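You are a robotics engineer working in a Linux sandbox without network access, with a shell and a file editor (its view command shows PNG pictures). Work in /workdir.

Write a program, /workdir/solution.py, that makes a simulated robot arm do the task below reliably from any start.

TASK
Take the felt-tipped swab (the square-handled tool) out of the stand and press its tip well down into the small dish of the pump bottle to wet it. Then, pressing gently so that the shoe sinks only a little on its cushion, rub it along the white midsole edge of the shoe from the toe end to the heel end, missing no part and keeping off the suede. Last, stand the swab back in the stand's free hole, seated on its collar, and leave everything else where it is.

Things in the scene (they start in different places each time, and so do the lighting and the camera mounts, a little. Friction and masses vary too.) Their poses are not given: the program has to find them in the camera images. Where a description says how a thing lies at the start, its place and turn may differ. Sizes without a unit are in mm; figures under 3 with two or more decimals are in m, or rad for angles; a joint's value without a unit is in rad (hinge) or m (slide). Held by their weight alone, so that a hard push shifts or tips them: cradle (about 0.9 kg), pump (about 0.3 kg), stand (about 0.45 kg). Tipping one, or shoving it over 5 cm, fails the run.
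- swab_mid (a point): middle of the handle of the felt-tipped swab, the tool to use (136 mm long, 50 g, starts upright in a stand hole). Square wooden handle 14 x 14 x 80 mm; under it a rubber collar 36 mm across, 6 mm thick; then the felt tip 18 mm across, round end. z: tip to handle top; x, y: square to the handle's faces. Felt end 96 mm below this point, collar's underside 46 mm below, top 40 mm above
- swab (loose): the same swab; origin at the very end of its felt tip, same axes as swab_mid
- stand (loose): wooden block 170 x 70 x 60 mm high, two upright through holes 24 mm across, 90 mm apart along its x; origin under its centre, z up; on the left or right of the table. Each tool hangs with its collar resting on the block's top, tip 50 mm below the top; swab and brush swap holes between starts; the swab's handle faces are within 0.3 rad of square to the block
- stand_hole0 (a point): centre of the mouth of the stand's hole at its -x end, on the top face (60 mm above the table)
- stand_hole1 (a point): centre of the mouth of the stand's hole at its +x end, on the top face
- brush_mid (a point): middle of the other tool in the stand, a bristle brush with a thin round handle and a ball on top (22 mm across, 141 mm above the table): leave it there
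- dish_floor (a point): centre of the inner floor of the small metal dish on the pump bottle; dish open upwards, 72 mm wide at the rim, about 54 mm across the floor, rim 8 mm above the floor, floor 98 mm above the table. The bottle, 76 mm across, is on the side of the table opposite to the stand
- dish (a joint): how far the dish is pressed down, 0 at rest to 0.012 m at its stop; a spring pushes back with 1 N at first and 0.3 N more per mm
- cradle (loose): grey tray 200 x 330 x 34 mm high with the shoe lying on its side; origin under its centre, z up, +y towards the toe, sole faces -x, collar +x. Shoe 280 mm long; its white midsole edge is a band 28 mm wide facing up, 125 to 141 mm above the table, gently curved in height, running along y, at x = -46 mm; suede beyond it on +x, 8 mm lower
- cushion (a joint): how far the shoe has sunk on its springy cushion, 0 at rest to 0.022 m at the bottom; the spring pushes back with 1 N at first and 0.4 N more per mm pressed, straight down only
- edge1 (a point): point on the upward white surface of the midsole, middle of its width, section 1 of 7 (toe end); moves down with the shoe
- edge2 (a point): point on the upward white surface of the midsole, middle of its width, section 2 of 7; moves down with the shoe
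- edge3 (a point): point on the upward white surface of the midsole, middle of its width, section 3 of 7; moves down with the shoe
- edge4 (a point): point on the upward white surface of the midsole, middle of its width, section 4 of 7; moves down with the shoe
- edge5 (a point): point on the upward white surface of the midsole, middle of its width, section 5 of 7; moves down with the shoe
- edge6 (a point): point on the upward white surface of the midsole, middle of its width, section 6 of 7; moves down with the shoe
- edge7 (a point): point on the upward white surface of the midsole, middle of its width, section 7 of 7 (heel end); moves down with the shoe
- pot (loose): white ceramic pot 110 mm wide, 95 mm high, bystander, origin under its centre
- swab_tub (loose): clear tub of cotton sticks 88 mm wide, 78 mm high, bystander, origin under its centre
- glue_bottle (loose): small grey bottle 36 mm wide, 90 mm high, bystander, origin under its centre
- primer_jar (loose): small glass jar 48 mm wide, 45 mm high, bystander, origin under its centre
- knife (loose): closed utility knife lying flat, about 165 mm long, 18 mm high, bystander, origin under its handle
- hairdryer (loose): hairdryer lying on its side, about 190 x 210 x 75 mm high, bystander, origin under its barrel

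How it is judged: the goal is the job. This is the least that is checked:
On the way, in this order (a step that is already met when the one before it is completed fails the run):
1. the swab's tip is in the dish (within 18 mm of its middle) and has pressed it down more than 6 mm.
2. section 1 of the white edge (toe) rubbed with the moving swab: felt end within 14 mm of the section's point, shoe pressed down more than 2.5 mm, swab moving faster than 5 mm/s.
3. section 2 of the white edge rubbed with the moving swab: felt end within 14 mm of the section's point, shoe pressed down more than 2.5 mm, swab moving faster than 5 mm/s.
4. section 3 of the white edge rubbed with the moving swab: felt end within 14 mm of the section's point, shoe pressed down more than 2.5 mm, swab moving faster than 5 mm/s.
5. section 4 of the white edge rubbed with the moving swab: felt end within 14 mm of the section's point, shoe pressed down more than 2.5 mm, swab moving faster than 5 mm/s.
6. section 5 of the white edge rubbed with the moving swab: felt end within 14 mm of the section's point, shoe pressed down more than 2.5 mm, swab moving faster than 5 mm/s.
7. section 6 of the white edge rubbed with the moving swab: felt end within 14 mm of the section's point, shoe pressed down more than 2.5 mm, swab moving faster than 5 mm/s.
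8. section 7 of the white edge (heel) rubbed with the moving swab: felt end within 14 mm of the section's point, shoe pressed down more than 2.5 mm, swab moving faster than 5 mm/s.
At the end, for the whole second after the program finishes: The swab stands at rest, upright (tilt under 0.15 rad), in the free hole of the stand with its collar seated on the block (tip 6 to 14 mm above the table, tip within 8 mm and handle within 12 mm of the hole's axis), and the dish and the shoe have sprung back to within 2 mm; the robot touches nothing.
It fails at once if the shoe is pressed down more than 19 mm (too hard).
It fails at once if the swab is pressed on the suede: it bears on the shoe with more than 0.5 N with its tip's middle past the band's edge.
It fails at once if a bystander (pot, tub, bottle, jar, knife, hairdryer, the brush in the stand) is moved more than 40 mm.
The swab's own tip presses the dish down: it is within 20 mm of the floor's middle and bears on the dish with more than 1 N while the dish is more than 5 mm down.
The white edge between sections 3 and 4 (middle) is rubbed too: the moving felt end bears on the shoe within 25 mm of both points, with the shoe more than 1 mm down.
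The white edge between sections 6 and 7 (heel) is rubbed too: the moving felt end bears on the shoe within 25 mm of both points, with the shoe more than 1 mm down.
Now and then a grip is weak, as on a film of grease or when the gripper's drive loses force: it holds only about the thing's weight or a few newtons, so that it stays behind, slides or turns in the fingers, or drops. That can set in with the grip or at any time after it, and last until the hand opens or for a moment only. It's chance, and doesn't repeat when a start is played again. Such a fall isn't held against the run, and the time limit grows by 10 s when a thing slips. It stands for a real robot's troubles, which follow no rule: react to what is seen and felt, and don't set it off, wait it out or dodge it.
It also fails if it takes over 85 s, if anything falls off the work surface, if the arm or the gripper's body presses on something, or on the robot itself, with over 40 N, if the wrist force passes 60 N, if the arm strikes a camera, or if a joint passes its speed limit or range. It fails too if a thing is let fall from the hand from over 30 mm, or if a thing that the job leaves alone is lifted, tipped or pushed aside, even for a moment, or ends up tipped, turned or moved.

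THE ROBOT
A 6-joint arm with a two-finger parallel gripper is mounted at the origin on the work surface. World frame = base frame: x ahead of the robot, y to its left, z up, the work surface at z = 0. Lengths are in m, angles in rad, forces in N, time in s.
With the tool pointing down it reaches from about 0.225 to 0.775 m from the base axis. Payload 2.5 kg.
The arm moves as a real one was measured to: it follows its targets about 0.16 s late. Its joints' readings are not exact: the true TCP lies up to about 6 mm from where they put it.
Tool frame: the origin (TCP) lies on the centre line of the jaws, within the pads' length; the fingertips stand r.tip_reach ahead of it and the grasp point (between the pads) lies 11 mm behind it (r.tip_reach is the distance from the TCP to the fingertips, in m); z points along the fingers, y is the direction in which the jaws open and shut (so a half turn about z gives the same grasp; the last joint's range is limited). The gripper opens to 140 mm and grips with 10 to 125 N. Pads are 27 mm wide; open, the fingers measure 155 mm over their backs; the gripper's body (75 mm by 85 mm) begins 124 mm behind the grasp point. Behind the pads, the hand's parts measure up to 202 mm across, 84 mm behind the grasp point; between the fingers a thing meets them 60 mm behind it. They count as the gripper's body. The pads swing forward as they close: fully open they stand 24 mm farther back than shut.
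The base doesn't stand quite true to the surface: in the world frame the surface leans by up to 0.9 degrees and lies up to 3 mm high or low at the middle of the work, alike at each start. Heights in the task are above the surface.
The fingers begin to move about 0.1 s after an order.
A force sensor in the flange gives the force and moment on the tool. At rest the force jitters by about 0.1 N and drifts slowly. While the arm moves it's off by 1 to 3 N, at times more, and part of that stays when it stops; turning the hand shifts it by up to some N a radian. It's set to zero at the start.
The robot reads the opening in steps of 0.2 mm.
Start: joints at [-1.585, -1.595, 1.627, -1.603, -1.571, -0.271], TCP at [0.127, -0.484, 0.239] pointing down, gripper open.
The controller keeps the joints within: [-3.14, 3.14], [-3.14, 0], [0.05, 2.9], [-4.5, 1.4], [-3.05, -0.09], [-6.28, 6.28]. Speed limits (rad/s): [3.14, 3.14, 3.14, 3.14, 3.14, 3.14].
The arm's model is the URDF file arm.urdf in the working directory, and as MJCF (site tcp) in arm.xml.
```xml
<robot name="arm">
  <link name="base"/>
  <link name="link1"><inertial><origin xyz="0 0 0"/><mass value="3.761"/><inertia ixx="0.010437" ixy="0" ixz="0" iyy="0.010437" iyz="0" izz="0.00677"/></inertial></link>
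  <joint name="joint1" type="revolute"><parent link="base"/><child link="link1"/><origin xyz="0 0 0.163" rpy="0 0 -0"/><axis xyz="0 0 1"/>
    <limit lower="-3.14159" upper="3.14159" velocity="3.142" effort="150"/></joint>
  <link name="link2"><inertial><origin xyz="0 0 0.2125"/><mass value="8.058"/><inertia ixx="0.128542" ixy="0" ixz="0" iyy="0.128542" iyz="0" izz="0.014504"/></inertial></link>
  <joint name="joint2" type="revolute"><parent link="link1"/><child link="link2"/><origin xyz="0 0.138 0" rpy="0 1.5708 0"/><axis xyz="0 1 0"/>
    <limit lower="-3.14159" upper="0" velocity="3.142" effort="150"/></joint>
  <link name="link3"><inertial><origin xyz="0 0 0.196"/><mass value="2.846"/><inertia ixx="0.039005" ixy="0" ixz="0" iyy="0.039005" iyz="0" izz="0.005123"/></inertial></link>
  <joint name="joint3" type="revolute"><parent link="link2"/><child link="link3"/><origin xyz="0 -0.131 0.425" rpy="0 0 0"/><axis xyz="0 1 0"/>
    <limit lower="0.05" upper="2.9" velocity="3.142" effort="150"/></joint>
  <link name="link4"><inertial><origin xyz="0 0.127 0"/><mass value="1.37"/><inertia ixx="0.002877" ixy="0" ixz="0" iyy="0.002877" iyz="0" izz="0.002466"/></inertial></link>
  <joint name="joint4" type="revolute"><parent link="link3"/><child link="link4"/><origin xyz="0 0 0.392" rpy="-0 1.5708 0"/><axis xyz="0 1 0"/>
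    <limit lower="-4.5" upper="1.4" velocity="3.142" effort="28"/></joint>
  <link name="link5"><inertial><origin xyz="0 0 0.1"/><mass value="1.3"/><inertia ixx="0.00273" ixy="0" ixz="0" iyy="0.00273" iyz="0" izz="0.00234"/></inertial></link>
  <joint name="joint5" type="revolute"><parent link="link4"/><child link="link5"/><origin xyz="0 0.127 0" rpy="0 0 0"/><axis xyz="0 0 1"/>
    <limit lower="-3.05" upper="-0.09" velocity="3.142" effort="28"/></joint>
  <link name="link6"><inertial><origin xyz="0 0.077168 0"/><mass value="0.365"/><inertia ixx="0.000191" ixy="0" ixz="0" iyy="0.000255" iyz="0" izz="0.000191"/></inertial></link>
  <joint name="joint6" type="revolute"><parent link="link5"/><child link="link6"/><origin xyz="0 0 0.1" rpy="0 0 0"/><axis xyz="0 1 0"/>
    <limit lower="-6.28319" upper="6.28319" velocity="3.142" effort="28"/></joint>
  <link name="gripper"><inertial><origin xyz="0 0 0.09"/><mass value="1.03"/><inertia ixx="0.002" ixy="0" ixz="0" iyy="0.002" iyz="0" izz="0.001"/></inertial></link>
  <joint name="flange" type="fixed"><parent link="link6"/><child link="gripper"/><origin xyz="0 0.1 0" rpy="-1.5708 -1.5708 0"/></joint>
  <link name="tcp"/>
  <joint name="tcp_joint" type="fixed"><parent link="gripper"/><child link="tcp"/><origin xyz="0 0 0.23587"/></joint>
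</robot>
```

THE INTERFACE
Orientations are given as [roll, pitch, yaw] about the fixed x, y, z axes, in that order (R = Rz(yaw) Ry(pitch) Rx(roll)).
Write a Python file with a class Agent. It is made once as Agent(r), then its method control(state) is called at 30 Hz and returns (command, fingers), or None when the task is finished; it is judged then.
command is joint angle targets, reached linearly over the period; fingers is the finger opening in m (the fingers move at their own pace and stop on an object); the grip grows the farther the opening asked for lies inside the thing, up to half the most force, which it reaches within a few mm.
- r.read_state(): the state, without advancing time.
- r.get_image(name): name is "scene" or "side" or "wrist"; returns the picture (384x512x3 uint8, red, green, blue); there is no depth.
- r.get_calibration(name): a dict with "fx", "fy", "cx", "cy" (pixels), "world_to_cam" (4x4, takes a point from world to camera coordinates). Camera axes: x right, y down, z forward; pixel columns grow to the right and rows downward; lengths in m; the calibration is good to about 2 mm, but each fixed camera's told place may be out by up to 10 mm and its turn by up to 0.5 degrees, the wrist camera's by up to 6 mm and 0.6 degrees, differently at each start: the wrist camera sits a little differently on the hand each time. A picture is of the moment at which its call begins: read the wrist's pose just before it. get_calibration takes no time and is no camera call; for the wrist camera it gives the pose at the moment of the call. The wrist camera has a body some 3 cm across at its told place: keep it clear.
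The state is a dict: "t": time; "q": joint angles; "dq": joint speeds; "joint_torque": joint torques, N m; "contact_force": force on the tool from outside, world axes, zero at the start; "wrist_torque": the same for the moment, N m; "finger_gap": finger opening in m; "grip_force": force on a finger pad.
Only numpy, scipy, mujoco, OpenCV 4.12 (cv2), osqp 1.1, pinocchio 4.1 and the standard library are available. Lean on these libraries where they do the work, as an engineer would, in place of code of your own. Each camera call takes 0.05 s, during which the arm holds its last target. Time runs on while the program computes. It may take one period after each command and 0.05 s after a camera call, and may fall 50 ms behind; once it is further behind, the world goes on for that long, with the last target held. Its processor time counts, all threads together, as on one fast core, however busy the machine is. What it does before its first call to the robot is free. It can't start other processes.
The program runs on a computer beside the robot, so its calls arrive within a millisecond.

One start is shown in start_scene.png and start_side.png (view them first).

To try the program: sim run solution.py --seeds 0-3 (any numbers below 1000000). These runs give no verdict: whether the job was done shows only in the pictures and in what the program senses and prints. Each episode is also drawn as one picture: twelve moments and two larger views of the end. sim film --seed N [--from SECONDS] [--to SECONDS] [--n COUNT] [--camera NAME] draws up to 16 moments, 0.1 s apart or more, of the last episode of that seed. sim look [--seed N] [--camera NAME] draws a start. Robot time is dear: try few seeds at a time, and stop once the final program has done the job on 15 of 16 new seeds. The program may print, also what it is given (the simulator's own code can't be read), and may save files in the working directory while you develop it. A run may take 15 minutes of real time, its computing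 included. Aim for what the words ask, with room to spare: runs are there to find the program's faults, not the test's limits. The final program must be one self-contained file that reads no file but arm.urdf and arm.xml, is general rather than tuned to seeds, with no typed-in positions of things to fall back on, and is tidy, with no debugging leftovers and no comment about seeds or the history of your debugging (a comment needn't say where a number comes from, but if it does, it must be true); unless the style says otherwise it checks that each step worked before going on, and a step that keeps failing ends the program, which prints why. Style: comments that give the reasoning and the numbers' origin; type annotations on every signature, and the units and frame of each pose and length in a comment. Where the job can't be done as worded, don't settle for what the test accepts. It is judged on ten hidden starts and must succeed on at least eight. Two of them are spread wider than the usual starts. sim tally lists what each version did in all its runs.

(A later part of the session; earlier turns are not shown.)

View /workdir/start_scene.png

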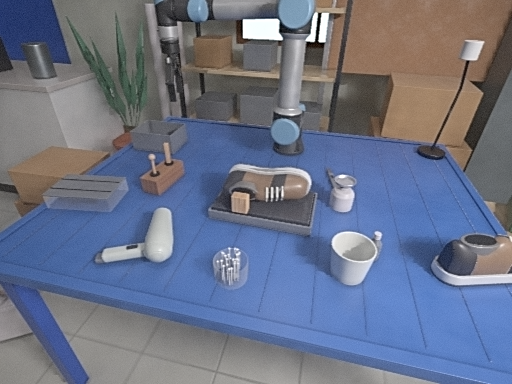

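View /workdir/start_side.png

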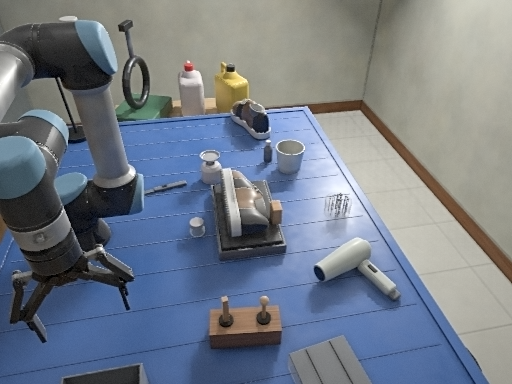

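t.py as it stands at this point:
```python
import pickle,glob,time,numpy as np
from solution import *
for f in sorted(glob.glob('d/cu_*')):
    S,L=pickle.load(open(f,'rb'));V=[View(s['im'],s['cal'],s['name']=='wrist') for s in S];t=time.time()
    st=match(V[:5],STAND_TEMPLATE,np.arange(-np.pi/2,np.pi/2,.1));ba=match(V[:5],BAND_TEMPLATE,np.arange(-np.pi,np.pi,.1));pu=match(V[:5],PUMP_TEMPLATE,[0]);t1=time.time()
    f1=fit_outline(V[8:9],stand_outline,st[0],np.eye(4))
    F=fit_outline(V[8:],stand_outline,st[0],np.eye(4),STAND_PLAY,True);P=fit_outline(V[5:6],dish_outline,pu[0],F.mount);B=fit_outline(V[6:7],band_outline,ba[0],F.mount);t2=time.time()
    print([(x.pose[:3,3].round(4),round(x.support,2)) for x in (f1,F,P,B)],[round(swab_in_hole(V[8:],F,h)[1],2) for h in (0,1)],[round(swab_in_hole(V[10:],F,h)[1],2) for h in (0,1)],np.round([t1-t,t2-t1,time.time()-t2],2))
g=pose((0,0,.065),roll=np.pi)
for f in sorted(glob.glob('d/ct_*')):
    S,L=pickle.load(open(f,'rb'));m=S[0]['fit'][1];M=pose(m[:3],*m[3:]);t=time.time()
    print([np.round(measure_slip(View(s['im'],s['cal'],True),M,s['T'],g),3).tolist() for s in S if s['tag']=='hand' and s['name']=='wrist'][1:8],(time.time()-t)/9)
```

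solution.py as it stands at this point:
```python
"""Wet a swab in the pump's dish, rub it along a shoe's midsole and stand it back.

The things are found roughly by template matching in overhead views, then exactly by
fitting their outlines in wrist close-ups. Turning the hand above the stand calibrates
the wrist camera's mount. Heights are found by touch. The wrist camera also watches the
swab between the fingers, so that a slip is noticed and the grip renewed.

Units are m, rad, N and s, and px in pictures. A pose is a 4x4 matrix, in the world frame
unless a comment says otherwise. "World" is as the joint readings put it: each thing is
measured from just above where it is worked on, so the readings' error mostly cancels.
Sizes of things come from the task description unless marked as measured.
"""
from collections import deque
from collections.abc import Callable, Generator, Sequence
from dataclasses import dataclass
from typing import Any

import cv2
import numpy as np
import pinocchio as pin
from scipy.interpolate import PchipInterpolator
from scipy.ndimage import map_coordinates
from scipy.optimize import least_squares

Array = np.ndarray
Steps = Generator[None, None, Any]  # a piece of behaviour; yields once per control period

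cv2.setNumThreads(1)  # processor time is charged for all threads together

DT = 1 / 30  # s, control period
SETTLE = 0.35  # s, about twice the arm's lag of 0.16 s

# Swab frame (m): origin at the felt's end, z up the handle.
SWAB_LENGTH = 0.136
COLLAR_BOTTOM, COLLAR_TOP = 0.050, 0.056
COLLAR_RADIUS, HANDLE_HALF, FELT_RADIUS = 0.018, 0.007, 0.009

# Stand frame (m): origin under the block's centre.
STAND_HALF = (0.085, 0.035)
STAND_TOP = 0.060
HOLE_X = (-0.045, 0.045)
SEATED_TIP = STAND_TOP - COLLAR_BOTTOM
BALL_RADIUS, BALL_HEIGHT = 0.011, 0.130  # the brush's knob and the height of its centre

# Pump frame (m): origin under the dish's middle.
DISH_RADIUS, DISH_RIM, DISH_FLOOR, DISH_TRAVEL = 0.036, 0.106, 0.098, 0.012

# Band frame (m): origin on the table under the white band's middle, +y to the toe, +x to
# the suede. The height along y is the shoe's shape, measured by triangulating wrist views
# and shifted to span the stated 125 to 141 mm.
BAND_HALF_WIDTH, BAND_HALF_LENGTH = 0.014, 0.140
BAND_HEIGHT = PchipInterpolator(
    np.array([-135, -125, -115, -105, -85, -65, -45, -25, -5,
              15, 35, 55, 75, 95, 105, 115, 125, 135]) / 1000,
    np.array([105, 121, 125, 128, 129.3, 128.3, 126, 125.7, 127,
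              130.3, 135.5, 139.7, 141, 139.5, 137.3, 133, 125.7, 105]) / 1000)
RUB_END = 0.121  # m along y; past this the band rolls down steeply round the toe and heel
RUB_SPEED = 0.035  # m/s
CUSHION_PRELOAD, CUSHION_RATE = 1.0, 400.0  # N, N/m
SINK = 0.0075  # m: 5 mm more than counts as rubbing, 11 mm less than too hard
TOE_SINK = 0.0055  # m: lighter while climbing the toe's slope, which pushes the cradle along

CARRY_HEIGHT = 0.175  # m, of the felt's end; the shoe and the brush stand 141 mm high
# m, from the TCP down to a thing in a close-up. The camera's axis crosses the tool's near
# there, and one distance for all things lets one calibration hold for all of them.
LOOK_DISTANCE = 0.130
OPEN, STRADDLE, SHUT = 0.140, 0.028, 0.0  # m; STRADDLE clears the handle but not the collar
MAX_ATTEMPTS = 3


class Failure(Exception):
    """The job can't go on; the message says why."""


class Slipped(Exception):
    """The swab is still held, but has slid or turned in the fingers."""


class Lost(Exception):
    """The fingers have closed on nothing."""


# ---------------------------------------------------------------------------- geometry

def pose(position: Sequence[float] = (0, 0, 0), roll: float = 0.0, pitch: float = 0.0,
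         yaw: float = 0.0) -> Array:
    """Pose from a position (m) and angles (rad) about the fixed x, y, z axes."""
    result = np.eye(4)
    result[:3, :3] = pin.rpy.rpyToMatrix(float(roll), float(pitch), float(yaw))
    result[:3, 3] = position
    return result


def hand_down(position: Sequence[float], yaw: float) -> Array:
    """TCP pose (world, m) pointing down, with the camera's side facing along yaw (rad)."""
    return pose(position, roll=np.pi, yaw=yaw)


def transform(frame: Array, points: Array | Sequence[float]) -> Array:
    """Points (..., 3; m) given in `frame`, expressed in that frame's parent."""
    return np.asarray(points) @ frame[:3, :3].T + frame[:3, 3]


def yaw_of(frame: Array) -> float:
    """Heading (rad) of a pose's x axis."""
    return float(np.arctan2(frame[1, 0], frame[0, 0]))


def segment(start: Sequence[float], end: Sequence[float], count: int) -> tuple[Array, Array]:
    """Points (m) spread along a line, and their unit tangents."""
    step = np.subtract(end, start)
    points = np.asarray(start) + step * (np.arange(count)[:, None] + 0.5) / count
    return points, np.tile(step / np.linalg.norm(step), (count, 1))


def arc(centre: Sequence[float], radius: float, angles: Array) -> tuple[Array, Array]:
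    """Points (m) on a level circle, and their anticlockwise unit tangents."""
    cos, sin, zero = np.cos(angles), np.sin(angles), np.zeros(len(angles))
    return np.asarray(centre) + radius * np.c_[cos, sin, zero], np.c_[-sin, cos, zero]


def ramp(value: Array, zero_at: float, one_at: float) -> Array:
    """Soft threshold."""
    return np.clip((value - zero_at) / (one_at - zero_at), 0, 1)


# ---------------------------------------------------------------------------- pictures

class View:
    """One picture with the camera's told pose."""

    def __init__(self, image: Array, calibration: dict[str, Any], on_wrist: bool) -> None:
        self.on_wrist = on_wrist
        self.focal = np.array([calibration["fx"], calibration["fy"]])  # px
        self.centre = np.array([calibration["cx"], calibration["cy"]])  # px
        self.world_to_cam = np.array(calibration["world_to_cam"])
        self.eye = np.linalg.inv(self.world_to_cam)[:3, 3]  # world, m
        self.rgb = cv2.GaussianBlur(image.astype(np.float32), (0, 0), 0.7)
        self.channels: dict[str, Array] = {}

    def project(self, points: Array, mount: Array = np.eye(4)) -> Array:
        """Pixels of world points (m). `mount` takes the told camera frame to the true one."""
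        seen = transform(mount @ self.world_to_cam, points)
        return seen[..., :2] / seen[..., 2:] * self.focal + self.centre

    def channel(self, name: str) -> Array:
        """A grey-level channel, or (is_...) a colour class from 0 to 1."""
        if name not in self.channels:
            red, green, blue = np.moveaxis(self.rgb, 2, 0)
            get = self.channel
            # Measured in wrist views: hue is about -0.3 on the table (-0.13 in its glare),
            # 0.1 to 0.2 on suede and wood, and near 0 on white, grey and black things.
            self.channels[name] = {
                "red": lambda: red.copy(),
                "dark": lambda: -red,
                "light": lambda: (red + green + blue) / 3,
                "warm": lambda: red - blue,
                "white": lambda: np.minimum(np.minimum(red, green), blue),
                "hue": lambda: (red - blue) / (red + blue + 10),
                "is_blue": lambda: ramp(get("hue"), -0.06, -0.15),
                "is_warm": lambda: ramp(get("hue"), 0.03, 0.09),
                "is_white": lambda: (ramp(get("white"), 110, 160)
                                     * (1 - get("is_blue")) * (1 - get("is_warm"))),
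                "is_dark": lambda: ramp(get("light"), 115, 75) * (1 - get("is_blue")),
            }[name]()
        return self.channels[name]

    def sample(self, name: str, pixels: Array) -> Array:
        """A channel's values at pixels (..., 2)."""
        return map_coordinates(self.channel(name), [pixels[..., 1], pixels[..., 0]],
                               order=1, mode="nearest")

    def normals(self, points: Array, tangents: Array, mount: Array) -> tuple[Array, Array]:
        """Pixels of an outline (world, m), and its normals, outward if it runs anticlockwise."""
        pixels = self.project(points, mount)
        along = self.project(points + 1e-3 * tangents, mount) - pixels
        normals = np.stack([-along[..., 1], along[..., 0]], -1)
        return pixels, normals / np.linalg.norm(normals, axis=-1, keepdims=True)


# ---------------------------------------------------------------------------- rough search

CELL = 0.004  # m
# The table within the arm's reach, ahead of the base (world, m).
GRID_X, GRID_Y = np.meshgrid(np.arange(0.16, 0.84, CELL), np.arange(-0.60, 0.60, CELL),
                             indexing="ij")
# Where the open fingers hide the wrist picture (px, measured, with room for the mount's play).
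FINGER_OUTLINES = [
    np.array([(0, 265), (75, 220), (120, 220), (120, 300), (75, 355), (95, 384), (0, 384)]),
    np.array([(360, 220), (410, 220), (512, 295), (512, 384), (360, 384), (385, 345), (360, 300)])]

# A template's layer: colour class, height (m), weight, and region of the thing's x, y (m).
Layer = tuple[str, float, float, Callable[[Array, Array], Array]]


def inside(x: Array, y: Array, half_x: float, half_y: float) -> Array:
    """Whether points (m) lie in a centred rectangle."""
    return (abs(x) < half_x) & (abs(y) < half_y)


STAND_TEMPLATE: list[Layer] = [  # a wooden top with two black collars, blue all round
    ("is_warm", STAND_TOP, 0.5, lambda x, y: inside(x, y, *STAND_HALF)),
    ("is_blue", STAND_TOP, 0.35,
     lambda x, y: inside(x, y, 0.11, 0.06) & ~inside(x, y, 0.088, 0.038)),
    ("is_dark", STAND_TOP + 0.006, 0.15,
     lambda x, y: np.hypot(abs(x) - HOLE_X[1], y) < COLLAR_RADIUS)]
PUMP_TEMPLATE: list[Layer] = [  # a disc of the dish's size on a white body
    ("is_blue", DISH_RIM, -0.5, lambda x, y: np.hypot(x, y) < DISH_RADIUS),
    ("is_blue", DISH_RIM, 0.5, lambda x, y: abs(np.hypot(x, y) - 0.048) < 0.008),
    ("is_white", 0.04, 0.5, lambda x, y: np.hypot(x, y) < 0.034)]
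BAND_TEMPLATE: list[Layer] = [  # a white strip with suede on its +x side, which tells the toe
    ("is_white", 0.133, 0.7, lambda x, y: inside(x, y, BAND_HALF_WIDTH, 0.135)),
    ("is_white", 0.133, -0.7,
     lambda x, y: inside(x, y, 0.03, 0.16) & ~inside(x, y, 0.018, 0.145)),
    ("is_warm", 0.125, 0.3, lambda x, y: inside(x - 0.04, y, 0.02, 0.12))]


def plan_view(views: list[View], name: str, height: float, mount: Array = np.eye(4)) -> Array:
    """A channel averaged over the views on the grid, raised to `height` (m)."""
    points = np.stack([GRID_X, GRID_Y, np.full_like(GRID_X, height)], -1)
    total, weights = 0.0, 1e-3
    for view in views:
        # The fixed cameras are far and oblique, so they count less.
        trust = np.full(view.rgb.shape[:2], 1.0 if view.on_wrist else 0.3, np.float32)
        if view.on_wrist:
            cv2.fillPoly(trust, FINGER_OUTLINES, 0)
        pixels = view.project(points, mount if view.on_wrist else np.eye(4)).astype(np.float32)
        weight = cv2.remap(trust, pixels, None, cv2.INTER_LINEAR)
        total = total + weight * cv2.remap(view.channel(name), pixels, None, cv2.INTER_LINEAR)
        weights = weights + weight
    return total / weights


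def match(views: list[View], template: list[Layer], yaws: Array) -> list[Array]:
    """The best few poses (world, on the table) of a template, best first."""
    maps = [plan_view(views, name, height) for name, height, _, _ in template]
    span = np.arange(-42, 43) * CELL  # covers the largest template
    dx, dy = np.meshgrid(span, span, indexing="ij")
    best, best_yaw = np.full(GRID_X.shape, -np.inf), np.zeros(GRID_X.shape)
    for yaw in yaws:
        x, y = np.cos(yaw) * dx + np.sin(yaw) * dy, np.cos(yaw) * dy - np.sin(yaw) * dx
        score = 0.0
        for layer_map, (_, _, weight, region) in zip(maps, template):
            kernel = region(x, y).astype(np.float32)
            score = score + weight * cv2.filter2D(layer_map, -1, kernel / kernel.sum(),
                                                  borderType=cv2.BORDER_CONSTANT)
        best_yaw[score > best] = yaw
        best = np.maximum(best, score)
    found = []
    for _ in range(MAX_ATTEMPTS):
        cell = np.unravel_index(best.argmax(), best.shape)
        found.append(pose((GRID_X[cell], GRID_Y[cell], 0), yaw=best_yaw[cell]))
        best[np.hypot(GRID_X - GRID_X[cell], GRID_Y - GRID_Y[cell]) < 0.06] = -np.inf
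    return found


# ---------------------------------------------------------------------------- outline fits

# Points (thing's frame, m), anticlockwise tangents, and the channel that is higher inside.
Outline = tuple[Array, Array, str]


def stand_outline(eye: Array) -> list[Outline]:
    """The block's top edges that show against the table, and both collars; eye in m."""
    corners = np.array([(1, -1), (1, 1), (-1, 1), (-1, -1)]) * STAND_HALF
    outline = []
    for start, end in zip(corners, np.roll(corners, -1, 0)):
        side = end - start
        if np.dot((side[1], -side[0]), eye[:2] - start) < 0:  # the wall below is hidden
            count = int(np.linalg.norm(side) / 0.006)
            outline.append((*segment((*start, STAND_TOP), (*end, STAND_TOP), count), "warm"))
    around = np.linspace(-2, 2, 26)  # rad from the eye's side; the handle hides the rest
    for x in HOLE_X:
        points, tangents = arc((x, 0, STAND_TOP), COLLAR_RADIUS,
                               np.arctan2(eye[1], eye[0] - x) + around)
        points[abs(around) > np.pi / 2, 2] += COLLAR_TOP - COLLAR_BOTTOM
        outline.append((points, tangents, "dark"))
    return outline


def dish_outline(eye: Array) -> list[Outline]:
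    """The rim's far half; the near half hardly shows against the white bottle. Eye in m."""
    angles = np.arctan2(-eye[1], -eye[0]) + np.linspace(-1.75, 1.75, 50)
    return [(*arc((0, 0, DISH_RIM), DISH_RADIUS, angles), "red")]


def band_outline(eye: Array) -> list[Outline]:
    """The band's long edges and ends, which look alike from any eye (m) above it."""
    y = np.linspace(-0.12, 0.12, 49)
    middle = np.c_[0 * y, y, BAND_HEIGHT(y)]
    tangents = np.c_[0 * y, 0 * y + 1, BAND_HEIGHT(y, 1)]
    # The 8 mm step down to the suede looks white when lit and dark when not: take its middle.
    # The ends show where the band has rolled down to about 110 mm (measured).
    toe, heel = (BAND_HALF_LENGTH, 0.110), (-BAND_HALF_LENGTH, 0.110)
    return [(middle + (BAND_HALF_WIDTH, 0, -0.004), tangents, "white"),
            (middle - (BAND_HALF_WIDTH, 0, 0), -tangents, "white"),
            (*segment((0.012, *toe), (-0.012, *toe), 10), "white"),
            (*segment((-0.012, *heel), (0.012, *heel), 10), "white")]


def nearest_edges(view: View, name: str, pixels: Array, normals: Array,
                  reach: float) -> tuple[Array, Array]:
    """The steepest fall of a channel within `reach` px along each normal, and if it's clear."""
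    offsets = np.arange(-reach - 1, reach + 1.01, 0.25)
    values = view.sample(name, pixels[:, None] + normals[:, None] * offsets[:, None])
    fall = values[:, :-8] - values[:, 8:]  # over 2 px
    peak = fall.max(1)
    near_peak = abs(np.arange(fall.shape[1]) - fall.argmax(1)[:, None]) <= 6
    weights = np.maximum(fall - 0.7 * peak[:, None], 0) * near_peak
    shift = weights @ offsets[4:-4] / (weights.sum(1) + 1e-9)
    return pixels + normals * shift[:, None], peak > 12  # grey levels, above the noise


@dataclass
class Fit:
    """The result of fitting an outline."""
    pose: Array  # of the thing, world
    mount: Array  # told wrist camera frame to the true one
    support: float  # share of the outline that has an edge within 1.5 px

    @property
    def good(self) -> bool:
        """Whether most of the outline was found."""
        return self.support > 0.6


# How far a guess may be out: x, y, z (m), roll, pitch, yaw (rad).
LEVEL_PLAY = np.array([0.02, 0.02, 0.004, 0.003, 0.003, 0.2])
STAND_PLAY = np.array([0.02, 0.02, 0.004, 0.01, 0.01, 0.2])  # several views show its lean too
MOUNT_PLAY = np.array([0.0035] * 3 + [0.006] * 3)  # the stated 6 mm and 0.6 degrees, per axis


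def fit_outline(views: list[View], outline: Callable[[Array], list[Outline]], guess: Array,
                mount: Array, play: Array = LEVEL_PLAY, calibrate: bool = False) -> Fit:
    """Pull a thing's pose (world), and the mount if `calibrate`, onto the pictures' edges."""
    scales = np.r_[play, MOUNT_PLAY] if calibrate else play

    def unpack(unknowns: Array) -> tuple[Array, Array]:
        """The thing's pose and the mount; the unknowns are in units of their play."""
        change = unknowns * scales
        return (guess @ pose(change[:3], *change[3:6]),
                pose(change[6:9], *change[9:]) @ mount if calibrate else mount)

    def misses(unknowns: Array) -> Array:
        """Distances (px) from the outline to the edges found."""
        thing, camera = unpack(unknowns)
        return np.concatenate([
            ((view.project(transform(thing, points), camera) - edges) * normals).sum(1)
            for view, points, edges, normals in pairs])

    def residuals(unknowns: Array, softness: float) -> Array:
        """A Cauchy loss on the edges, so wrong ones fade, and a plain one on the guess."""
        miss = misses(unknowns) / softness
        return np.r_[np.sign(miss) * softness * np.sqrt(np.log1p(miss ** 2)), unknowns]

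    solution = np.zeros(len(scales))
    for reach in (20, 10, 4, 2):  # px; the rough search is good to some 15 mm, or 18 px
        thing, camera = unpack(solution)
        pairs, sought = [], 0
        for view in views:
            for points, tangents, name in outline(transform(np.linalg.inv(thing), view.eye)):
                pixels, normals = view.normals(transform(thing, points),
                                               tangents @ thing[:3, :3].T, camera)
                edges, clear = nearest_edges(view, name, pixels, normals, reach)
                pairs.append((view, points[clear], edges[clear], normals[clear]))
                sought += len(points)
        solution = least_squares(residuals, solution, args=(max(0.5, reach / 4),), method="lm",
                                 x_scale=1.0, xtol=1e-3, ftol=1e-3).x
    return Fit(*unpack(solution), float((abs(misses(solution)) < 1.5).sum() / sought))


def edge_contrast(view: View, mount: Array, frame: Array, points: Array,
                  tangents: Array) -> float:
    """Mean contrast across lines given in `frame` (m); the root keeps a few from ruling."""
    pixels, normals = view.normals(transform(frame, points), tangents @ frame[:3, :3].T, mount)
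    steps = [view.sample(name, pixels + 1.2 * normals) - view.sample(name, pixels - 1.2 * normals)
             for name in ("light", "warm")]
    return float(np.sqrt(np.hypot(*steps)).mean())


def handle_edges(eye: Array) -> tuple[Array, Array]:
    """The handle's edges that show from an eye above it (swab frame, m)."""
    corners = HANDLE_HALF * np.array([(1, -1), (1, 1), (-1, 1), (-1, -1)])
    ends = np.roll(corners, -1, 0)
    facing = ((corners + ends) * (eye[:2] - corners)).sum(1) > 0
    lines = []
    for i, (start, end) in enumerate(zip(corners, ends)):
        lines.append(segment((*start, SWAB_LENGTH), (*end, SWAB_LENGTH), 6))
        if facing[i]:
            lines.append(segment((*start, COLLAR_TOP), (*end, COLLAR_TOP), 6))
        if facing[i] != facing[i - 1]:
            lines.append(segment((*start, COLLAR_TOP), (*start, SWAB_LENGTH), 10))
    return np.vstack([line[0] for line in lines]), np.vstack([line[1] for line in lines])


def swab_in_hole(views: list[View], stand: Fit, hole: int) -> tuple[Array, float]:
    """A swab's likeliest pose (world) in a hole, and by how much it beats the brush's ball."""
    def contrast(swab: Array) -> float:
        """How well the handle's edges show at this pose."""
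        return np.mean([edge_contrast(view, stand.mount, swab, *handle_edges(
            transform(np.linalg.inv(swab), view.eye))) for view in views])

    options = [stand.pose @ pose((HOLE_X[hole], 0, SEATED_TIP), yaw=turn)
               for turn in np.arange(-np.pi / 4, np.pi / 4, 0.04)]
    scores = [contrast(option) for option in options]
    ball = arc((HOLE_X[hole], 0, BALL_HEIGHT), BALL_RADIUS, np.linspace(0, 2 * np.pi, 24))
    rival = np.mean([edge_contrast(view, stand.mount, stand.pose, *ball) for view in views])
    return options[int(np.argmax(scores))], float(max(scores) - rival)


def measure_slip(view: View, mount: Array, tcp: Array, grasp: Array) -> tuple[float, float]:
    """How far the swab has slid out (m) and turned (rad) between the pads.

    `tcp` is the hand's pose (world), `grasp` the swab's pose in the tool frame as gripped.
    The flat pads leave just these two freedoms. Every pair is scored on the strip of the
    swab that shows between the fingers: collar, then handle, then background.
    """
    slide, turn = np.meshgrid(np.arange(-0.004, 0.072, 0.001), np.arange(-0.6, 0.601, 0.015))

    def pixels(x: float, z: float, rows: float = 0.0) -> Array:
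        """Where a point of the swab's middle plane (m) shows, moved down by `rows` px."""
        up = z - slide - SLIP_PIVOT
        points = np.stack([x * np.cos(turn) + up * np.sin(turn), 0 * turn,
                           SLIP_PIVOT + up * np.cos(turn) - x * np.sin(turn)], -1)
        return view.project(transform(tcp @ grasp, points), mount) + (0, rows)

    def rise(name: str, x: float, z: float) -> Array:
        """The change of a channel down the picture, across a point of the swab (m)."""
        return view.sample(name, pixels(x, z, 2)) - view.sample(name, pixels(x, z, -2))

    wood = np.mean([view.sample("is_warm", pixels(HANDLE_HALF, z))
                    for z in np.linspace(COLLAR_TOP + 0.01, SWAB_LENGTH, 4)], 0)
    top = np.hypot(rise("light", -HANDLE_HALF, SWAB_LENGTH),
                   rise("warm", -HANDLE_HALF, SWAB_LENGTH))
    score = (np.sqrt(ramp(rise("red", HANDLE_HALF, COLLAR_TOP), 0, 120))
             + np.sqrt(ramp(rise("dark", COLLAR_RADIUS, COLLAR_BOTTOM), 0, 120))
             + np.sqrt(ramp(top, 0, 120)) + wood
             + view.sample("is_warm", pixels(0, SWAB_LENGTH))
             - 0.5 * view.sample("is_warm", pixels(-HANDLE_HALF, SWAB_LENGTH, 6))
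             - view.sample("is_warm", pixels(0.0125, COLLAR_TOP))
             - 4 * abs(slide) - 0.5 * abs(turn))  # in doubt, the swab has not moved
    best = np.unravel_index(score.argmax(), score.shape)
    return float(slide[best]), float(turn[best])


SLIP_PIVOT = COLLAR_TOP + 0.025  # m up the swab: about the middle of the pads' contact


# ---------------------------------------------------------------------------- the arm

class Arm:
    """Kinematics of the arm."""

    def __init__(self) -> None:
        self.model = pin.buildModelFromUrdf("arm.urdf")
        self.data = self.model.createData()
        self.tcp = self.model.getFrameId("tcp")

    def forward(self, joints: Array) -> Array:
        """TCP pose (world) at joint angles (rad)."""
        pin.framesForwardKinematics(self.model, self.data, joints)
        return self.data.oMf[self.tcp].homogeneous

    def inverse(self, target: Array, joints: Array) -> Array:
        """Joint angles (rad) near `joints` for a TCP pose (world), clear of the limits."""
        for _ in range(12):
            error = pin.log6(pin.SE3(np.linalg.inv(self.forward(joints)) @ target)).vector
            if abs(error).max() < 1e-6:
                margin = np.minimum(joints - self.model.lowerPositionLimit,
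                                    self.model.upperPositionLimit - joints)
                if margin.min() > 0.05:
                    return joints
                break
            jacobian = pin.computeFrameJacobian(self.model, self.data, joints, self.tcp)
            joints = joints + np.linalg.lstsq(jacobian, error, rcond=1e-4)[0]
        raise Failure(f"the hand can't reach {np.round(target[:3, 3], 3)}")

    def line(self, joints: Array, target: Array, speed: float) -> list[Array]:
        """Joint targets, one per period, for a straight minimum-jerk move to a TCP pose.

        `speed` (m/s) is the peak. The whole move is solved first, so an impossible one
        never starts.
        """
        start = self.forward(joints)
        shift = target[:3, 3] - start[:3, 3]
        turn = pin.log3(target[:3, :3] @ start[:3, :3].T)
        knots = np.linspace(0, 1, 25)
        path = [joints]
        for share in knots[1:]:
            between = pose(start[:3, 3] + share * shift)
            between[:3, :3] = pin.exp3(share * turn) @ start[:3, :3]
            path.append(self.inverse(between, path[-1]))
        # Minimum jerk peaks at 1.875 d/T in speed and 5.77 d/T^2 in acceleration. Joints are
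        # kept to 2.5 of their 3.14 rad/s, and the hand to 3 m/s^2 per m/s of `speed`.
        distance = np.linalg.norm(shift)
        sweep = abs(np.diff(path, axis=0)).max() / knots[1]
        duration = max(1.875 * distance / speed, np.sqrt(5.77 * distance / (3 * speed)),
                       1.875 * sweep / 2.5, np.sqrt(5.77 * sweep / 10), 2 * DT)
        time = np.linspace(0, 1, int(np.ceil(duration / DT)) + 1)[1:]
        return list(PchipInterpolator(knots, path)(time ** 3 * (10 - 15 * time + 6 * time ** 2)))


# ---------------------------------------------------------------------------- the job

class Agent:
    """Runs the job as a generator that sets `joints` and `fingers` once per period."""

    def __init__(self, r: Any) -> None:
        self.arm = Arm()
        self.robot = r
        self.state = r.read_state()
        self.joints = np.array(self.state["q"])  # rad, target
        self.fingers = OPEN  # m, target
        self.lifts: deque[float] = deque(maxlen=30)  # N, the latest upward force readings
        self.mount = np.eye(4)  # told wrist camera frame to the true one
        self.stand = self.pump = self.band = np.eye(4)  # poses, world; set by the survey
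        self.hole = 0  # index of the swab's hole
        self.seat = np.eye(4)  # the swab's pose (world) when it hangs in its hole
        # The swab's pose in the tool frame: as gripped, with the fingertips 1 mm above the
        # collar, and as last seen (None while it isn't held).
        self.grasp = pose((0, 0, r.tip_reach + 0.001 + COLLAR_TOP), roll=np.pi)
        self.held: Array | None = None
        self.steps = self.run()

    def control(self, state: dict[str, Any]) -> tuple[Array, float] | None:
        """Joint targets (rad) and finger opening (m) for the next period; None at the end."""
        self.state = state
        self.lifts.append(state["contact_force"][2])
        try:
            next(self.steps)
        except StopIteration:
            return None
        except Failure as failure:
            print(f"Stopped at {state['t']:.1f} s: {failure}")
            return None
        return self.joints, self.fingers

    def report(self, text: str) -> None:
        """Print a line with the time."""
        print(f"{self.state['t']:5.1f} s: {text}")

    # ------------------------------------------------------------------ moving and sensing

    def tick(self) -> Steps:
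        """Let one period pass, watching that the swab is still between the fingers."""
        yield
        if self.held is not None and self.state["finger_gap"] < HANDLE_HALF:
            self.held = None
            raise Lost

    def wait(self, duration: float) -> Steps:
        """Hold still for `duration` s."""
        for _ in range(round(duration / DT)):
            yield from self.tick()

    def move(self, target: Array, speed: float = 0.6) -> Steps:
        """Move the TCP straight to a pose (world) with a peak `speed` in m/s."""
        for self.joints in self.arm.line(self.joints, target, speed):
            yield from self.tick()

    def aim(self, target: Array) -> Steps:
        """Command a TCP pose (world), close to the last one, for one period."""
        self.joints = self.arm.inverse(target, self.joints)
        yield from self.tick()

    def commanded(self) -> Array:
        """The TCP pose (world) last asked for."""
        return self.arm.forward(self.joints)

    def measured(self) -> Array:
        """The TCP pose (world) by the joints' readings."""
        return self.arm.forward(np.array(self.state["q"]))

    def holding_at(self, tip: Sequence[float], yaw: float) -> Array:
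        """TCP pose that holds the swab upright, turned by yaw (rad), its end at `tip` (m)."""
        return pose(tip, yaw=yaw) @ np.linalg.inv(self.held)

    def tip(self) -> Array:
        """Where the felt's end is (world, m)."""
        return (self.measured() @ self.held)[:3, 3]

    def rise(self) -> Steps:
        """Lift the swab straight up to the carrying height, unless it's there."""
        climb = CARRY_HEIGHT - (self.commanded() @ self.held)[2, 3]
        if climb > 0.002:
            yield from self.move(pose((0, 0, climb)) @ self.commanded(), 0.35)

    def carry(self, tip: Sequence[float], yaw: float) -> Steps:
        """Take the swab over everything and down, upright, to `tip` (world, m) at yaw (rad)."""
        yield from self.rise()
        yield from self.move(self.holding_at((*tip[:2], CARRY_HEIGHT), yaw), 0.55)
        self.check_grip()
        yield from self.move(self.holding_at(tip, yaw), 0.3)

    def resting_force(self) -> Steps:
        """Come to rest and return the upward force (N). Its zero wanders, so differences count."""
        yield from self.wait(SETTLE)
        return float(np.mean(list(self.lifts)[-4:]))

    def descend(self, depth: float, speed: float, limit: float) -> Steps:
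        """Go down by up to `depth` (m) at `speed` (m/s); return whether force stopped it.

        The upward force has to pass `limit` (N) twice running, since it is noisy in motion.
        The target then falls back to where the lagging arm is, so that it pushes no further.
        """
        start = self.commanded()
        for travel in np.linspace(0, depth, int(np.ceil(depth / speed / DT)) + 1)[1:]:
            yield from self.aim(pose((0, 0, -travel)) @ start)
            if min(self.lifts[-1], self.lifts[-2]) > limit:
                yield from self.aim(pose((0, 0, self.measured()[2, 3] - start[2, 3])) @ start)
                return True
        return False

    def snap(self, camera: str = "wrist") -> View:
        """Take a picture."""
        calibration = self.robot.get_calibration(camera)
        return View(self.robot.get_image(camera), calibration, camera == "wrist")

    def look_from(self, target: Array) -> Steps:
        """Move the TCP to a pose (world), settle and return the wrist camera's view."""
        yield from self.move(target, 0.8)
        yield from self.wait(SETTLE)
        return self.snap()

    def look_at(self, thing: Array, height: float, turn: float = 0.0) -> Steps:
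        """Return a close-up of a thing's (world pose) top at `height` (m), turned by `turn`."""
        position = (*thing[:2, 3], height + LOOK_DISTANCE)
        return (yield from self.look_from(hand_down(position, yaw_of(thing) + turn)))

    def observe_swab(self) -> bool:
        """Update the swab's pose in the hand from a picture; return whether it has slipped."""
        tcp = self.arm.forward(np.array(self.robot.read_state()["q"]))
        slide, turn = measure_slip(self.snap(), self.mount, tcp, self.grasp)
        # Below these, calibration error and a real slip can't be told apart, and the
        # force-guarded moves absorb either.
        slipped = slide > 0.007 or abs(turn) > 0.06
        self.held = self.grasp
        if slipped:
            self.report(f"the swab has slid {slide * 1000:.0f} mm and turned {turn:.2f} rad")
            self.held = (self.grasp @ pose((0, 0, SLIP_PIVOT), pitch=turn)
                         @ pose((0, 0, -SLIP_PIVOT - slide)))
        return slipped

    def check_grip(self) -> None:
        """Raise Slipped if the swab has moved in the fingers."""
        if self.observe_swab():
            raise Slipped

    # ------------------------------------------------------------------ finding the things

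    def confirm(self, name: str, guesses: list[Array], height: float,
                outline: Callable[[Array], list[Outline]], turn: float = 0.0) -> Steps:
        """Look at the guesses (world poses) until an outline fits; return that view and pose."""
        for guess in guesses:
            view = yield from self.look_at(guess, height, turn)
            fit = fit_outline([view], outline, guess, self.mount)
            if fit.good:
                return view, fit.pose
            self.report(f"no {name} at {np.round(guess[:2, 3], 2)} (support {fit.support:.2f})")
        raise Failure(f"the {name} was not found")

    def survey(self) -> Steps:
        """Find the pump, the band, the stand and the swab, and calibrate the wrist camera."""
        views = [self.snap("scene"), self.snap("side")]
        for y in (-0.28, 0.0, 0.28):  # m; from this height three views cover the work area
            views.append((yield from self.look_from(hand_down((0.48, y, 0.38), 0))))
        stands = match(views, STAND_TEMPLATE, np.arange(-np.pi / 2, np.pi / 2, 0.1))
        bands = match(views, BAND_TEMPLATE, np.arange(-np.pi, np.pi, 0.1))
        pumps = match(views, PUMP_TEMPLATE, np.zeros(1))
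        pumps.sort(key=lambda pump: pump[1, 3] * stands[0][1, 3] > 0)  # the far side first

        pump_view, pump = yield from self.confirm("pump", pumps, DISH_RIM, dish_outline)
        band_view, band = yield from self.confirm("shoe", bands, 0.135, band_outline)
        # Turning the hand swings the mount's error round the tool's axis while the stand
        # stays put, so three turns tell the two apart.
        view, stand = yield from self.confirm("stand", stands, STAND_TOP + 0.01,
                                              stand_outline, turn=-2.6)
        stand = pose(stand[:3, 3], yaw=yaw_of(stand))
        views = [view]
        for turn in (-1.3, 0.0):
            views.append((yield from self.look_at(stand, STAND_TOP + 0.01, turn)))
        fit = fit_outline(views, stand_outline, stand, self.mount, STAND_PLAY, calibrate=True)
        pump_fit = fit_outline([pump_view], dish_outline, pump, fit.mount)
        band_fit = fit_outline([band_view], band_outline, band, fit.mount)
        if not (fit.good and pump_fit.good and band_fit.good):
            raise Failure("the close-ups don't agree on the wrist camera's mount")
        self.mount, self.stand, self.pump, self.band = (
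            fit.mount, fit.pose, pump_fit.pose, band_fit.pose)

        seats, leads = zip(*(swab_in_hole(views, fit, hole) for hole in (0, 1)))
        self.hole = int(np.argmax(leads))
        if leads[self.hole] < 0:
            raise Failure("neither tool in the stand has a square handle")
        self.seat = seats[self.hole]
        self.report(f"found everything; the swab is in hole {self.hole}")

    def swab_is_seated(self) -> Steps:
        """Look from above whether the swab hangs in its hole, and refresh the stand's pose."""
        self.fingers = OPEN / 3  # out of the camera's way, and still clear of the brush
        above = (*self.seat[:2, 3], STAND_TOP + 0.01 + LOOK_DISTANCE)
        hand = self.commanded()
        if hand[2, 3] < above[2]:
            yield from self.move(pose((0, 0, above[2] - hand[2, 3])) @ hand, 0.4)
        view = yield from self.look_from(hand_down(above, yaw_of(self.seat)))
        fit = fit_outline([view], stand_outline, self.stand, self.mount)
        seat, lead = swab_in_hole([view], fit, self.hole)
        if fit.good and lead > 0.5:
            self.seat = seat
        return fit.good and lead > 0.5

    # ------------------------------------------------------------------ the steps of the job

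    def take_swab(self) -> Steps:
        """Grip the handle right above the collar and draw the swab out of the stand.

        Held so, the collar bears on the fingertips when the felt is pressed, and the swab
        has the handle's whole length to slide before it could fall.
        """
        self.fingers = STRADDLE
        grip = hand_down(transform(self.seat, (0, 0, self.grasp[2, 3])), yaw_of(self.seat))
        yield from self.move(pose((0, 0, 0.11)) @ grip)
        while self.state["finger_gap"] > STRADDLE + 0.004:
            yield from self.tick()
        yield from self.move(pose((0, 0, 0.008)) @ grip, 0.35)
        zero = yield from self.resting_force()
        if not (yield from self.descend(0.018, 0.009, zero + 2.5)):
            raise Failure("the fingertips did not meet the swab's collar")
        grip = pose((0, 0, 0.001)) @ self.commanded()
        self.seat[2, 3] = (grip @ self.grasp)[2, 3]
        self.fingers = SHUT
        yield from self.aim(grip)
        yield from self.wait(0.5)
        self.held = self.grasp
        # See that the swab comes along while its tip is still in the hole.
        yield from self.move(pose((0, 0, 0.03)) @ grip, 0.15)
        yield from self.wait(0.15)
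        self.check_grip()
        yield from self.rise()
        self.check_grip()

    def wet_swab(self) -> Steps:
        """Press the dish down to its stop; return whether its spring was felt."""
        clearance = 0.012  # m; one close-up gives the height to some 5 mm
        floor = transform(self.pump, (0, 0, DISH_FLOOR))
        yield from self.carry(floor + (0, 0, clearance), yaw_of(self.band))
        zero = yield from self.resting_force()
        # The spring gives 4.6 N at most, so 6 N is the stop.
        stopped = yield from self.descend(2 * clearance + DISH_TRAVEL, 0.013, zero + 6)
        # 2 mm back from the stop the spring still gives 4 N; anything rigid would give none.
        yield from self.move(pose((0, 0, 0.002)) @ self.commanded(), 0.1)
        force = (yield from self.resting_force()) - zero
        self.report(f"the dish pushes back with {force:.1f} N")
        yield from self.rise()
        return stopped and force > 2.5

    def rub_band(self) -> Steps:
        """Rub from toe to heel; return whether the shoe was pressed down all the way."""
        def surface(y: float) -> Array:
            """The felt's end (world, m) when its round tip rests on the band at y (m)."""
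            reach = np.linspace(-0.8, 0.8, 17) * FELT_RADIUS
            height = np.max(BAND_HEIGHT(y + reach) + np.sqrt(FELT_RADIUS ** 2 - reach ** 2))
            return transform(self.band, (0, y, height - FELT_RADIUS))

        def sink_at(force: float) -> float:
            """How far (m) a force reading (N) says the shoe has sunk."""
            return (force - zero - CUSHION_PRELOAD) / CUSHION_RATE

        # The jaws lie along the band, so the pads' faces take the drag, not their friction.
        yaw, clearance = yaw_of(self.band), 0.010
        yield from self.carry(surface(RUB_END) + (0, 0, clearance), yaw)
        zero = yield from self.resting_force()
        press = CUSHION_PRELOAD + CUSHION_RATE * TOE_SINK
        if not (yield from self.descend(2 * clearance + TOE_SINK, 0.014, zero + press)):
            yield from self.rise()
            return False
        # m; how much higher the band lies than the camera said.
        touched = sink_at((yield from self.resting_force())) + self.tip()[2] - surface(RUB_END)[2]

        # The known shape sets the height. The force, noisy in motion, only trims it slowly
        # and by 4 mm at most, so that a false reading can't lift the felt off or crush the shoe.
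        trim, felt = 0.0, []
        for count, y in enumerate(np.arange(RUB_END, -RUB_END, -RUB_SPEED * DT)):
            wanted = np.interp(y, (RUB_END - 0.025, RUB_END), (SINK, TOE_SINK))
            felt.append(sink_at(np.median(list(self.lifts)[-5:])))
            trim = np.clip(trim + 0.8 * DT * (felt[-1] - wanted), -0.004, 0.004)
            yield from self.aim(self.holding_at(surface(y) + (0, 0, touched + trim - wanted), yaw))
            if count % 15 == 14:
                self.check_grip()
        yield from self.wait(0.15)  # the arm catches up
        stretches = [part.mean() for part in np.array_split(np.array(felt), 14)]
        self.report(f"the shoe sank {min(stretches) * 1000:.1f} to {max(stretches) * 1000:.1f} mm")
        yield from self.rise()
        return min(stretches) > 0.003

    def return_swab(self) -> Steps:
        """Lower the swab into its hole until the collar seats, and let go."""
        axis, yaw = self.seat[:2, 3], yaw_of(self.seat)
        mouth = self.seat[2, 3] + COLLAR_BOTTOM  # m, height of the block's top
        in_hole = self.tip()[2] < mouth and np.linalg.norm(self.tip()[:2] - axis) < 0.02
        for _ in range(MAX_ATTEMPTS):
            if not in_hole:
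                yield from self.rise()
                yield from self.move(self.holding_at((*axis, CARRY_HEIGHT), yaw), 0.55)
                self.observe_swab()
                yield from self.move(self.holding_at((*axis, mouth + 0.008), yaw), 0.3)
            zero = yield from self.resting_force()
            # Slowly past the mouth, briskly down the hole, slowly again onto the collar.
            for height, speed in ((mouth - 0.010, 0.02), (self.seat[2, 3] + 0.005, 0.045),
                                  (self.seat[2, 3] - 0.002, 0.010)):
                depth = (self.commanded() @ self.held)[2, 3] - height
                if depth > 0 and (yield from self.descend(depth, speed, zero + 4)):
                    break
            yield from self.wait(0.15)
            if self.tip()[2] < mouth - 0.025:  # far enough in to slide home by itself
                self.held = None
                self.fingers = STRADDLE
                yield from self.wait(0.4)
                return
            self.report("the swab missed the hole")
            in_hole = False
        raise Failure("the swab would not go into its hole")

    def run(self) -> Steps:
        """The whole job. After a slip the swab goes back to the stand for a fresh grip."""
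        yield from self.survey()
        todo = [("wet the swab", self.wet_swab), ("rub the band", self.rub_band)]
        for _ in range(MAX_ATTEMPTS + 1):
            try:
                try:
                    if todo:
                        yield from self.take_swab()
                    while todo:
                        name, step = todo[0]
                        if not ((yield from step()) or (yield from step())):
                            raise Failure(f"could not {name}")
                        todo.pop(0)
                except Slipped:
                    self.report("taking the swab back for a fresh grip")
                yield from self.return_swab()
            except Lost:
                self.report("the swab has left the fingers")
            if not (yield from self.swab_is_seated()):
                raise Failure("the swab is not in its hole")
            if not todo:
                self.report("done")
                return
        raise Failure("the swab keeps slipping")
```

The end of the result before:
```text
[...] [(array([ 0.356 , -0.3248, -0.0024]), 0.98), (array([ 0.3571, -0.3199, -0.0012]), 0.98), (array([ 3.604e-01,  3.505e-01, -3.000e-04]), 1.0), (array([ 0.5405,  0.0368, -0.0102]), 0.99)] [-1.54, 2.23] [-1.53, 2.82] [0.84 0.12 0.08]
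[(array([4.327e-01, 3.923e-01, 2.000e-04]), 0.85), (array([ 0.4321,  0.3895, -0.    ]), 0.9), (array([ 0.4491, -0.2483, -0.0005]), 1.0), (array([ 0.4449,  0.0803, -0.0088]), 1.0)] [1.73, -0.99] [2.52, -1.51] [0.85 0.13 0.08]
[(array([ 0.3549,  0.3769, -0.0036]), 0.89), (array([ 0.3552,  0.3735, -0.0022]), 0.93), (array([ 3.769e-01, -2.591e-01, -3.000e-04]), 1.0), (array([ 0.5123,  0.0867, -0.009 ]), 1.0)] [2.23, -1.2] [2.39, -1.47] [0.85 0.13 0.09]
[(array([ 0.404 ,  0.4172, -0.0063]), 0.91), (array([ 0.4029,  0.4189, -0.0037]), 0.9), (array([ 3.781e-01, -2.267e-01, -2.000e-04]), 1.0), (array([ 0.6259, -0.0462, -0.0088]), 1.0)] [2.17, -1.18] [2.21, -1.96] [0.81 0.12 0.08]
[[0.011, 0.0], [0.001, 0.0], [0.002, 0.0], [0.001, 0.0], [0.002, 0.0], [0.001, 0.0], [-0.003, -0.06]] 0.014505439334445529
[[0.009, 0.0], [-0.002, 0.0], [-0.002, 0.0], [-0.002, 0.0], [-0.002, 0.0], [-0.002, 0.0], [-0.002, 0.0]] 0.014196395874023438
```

```bash
cd /workdir; python - <<'E'
s=open('solution.py').read()
s=s.replace("about 110 mm (measured)","about 100 mm (measured)").replace("(BAND_HALF_LENGTH, 0.110), (-BAND_HALF_LENGTH, 0.110)","(BAND_HALF_LENGTH, 0.100), (-BAND_HALF_LENGTH, 0.100)")
s=s.replace("""method="lm",
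                                 x_scale=1.0, xtol=1e-3, ftol=1e-3).x""","""
                                 max_nfev=20, xtol=1e-3, ftol=1e-4).x""").replace("reach / 4),), \n","reach / 4),),\n")
open('solution.py','w').write(s)
E
python t.py
```

```text
[(array([0.5606, 0.2187, 0.0012]), 0.99), (array([0.5556, 0.2157, 0.0009]), 0.97), (array([ 0.5316, -0.398 , -0.0006]), 1.0), (array([ 0.4563, -0.0803, -0.0009]), 1.0)] [-2.43, 2.43] [-2.52, 4.25] [0.82 0.13 0.08]
[(array([ 0.356 , -0.3248, -0.0024]), 0.98), (array([ 0.3571, -0.3199, -0.0012]), 0.98), (array([ 3.604e-01,  3.505e-01, -3.000e-04]), 1.0), (array([ 0.5427,  0.0366, -0.0007]), 1.0)] [-1.54, 2.25] [-1.53, 2.83] [0.74 0.13 0.08]
[(array([4.327e-01, 3.923e-01, 1.000e-04]), 0.85), (array([ 0.4321,  0.3895, -0.    ]), 0.9), (array([ 0.4491, -0.2483, -0.0005]), 1.0), (array([0.4471, 0.0799, 0.0005]), 0.99)] [1.73, -1.0] [2.51, -1.53] [0.74 0.14 0.08]
[(array([ 0.3549,  0.3769, -0.0036]), 0.89), (array([ 0.3552,  0.3735, -0.0022]), 0.93), (array([ 3.769e-01, -2.591e-01, -3.000e-04]), 1.0), (array([5.145e-01, 8.630e-02, 3.000e-04]), 1.0)] [2.24, -1.2] [2.4, -1.48] [0.72 0.11 0.08]
[(array([ 0.4041,  0.4172, -0.0064]), 0.91), (array([ 0.4029,  0.4189, -0.0037]), 0.9), (array([ 3.781e-01, -2.267e-01, -2.000e-04]), 1.0), (array([ 6.281e-01, -4.660e-02,  6.000e-04]), 1.0)] [2.17, -1.19] [2.23, -1.97] [0.75 0.14 0.08]
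[[0.011, 0.0], [0.001, 0.0], [0.002, 0.0], [0.001, 0.0], [0.002, 0.0], [0.001, 0.0], [-0.003, -0.06]] 0.013311015235053169
[[0.009, 0.0], [-0.002, 0.0], [-0.002, 0.0], [-0.002, 0.0], [-0.002, 0.0], [-0.002, 0.0], [-0.002, 0.0]] 0.013258218765258789
```

```bash
cd /workdir; python - <<'E'
s=open('solution.py').read()
s=s.replace("""        yield from self.wait(0.15)
        self.check_grip()
        yield from self.rise()""","""        yield from self.wait(0.15)
        self.check_grip()
        yield from self.rise()""")
open('solution.py','w').write(s)
E
cat solution.py devtail.py > dev.py; sim run dev.py --seeds 0-5
```

```text
seed 0: ran (45.7 s, 0.78 s of it while the program computed)
  peaks (forces smoothed over 0.04 s; joint_speed as a share of its limit): {'wrist_N': 14.16, 'joint_speed': 0.76}
  printed:
     12.9 s: found everything; the swab is in hole 0
     24.3 s: the dish pushes back with 4.2 N
     36.8 s: the shoe sank 4.7 to 8.3 mm
     44.2 s: done
    (fit,1.0) (fit,0.99) (fit,0.87) (fit,0.9) (fit,1.0) (fit,0.99) (lead,1.71,0.36) (lead,-1.09,0.48) (-4,0.03) (-3,0.02) (-2,0.0) (0,-0.01) (0,-0.03) (1,-0.03) (-2,0.0) (-2,0.0) (-2,0.0) (-4,-0.01) (-2,0.0) (-2,0.0) (-2,0.0) (-2,0.0) (-2,0.0) (-2,0.0) (-2,0.0) (-3,0.02) (fit,0.96) (lead,2.88,0.36)
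    key 1421.49 stand [0.432 0.389 0.001] pump [ 0.449 -0.248 -0.001] band [0.447 0.08  0.001] -0.21
seed 1: ran (68.42 s, 0.8 s of it while the program computed)
  peaks (forces smoothed over 0.04 s; joint_speed as a share of its limit): {'wrist_N': 30.93, 'joint_speed': 0.76}
  printed:
     13.7 s: found everything; the swab is in hole 1
     18.3 s: the swab has slid 12 mm and turned 0.14 rad
     18.3 s: taking the swab back for a fresh grip
     25.6 s: the swab has slid -4 mm and turned -0.21 rad
     25.6 s: taking the swab back for a fresh grip
     32.8 s: the swab has slid -4 mm and turned -0.13 rad
     32.8 s: taking the swab back for a fresh grip
     46.9 s: the dish pushes back with 4.5 N
     59.5 s: the shoe sank 4.4 to 9.8 mm
     67.0 s: done
    (fit,1.0) (fit,1.0) (fit,0.98) (fit,0.97) (fit,1.0) (fit,1.0) (lead,-2.23,-0.07) (lead,3.19,-0.23) (12,0.14) (fit,0.72) (lead,3.63,-0.28) (-4,-0.21) (fit,0.77) (lead,3.59,-0.32) (-4,-0.13) (fit,0.75) (lead,3.64,-0.36) (-2,0.02) (0,0.0) (0,0.0) (-1,0.02) (-1,0.02) (-1,0.02) (-1,0.02) (-1,0.02) (-1,0.02) (-1,0.02) (-1,0.02) (-2,0.0) (-1,0.02) (-1,0.02) (-1,0.02) (-1,0.02) (-1,0.02) (0,0.0) (fit,0.72) (lead,2.81,-0.39)
    key 1407.73 stand [0.555 0.216 0.003] pump [ 0.531 -0.398 -0.   ] band [ 0.456 -0.08   0.   ] 0.19
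seed 2: ran (46.22 s, 0.77 s of it while the program computed)
  peaks (forces smoothed over 0.04 s; joint_speed as a share of its limit): {'wrist_N': 21.62, 'joint_speed': 0.77}
  printed:
     13.3 s: found everything; the swab is in hole 0
     24.6 s: the dish pushes back with 4.3 N
     37.2 s: the shoe sank 4.5 to 8.0 mm
     44.8 s: done
    (fit,1.0) (fit,1.0) (fit,0.89) (fit,0.93) (fit,1.0) (fit,1.0) (lead,2.23,0.06) (lead,-1.43,0.14) (-2,0.03) (-1,0.02) (-1,0.02) (-1,0.02) (-1,0.02) (-1,0.02) (-1,0.02) (-1,0.02) (-1,0.02) (-1,0.02) (-1,0.02) (-1,0.02) (-1,0.02) (-1,0.02) (-1,0.02) (-1,0.02) (-1,0.02) (-1,0.02) (fit,0.88) (lead,3.92,0.04)
    key 1426.66 stand [ 0.355  0.373 -0.003] pump [ 0.377 -0.259 -0.   ] band [ 0.514  0.086 -0.001] -0.19
seed 3: ran (46.04 s, 0.89 s of it while the program computed)
  peaks (forces smoothed over 0.04 s; joint_speed as a share of its limit): {'wrist_N': 36.59, 'joint_speed': 0.78}
  printed:
     13.6 s: found everything; the swab is in hole 1
     25.0 s: the dish pushes back with 3.3 N
     37.7 s: the shoe sank 4.7 to 8.5 mm
     39.8 s: the swab has slid 17 mm and turned -0.46 rad
    Stopped at 44.6 s: the swab is not in its hole
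    (fit,1.0) (fit,1.0) (fit,0.92) (fit,0.91) (fit,1.0) (fit,1.0) (lead,-1.8,0.32) (lead,2.3,-0.28) (0,-0.03) (-3,0.0) (-3,0.0) (-3,0.0) (-3,0.0) (-3,0.0) (-3,0.0) (-3,0.0) (-3,0.0) (-3,0.0) (-3,0.0) (-3,0.0) (-3,0.0) (-3,0.0) (-3,0.0) (-3,0.0) (-3,0.0) (17,-0.46) (fit,0.59) (lead,0.38,-0.76)
    key 1426.68 stand [0.497 0.257 0.003] pump [ 0.44  -0.361 -0.001] band [ 0.524 -0.066  0.004] 0.03
seed 4: ran (41.98 s, 0.85 s of it while the program computed)
  peaks (forces smoothed over 0.04 s; joint_speed as a share of its limit): {'wrist_N': 12.8, 'joint_speed': 0.76}
  printed:
     13.4 s: found everything; the swab is in hole 0
     17.4 s: the swab has slid 9 mm and turned -0.04 rad
     17.4 s: taking the swab back for a fresh grip
     24.1 s: the swab has slid 9 mm and turned -0.04 rad
     24.1 s: taking the swab back for a fresh grip
     30.7 s: the swab has slid 9 mm and turned -0.04 rad
     30.7 s: taking the swab back for a fresh grip
     37.4 s: the swab has slid 9 mm and turned -0.04 rad
     37.4 s: taking the swab back for a fresh grip
    Stopped at 40.5 s: the swab keeps slipping
    (fit,1.0) (fit,1.0) (fit,0.92) (fit,0.9) (fit,1.0) (fit,1.0) (lead,2.0,0.13) (lead,-1.88,0.25) (9,-0.04) (fit,0.96) (lead,3.25,0.09) (9,-0.04) (fit,0.97) (lead,3.36,0.05) (9,-0.04) (fit,0.97) (lead,3.31,0.05) (9,-0.04) (fit,0.94) (lead,3.49,0.05)
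    key 1437.51 stand [ 0.403  0.419 -0.005] pump [ 0.378 -0.227 -0.   ] band [ 0.628 -0.047 -0.002] -0.19
seed 5: ran (43.65 s, 0.93 s of it while the program computed)
  peaks (forces smoothed over 0.04 s; joint_speed as a share of its limit): {'wrist_N': 14.84, 'joint_speed': 0.73}
  printed:
     11.9 s: found everything; the swab is in hole 1
     23.3 s: the dish pushes back with 3.8 N
     35.2 s: the shoe sank 5.1 to 8.3 mm
     42.2 s: done
    (fit,1.0) (fit,1.0) (fit,1.0) (fit,0.98) (fit,1.0) (fit,1.0) (lead,-1.81,0.26) (lead,2.28,-0.3) (3,-0.04) (3,0.0) (3,0.0) (3,0.0) (4,-0.01) (4,-0.01) (4,-0.01) (4,-0.01) (3,0.0) (3,0.0) (3,0.0) (4,-0.01) (4,-0.01) (4,-0.01) (4,-0.01) (3,0.0) (3,0.0) (3,0.0) (fit,0.76) (lead,3.28,-0.39)
    key 1420.73 stand [ 0.357 -0.32  -0.001] pump [ 0.36   0.351 -0.   ] band [ 0.542  0.037 -0.002] -0.11
seed 0 drawn, picture: /workdir/pics/film_19_0.png
seed 1 drawn, picture: /workdir/pics/film_19_1.png
seed 2 drawn, picture: /workdir/pics/film_19_2.png
seed 3 drawn, picture: /workdir/pics/film_19_3.png
seed 4 drawn, picture: /workdir/pics/film_19_4.png
seed 5 drawn, picture: /workdir/pics/film_19_5.png
6 run
```

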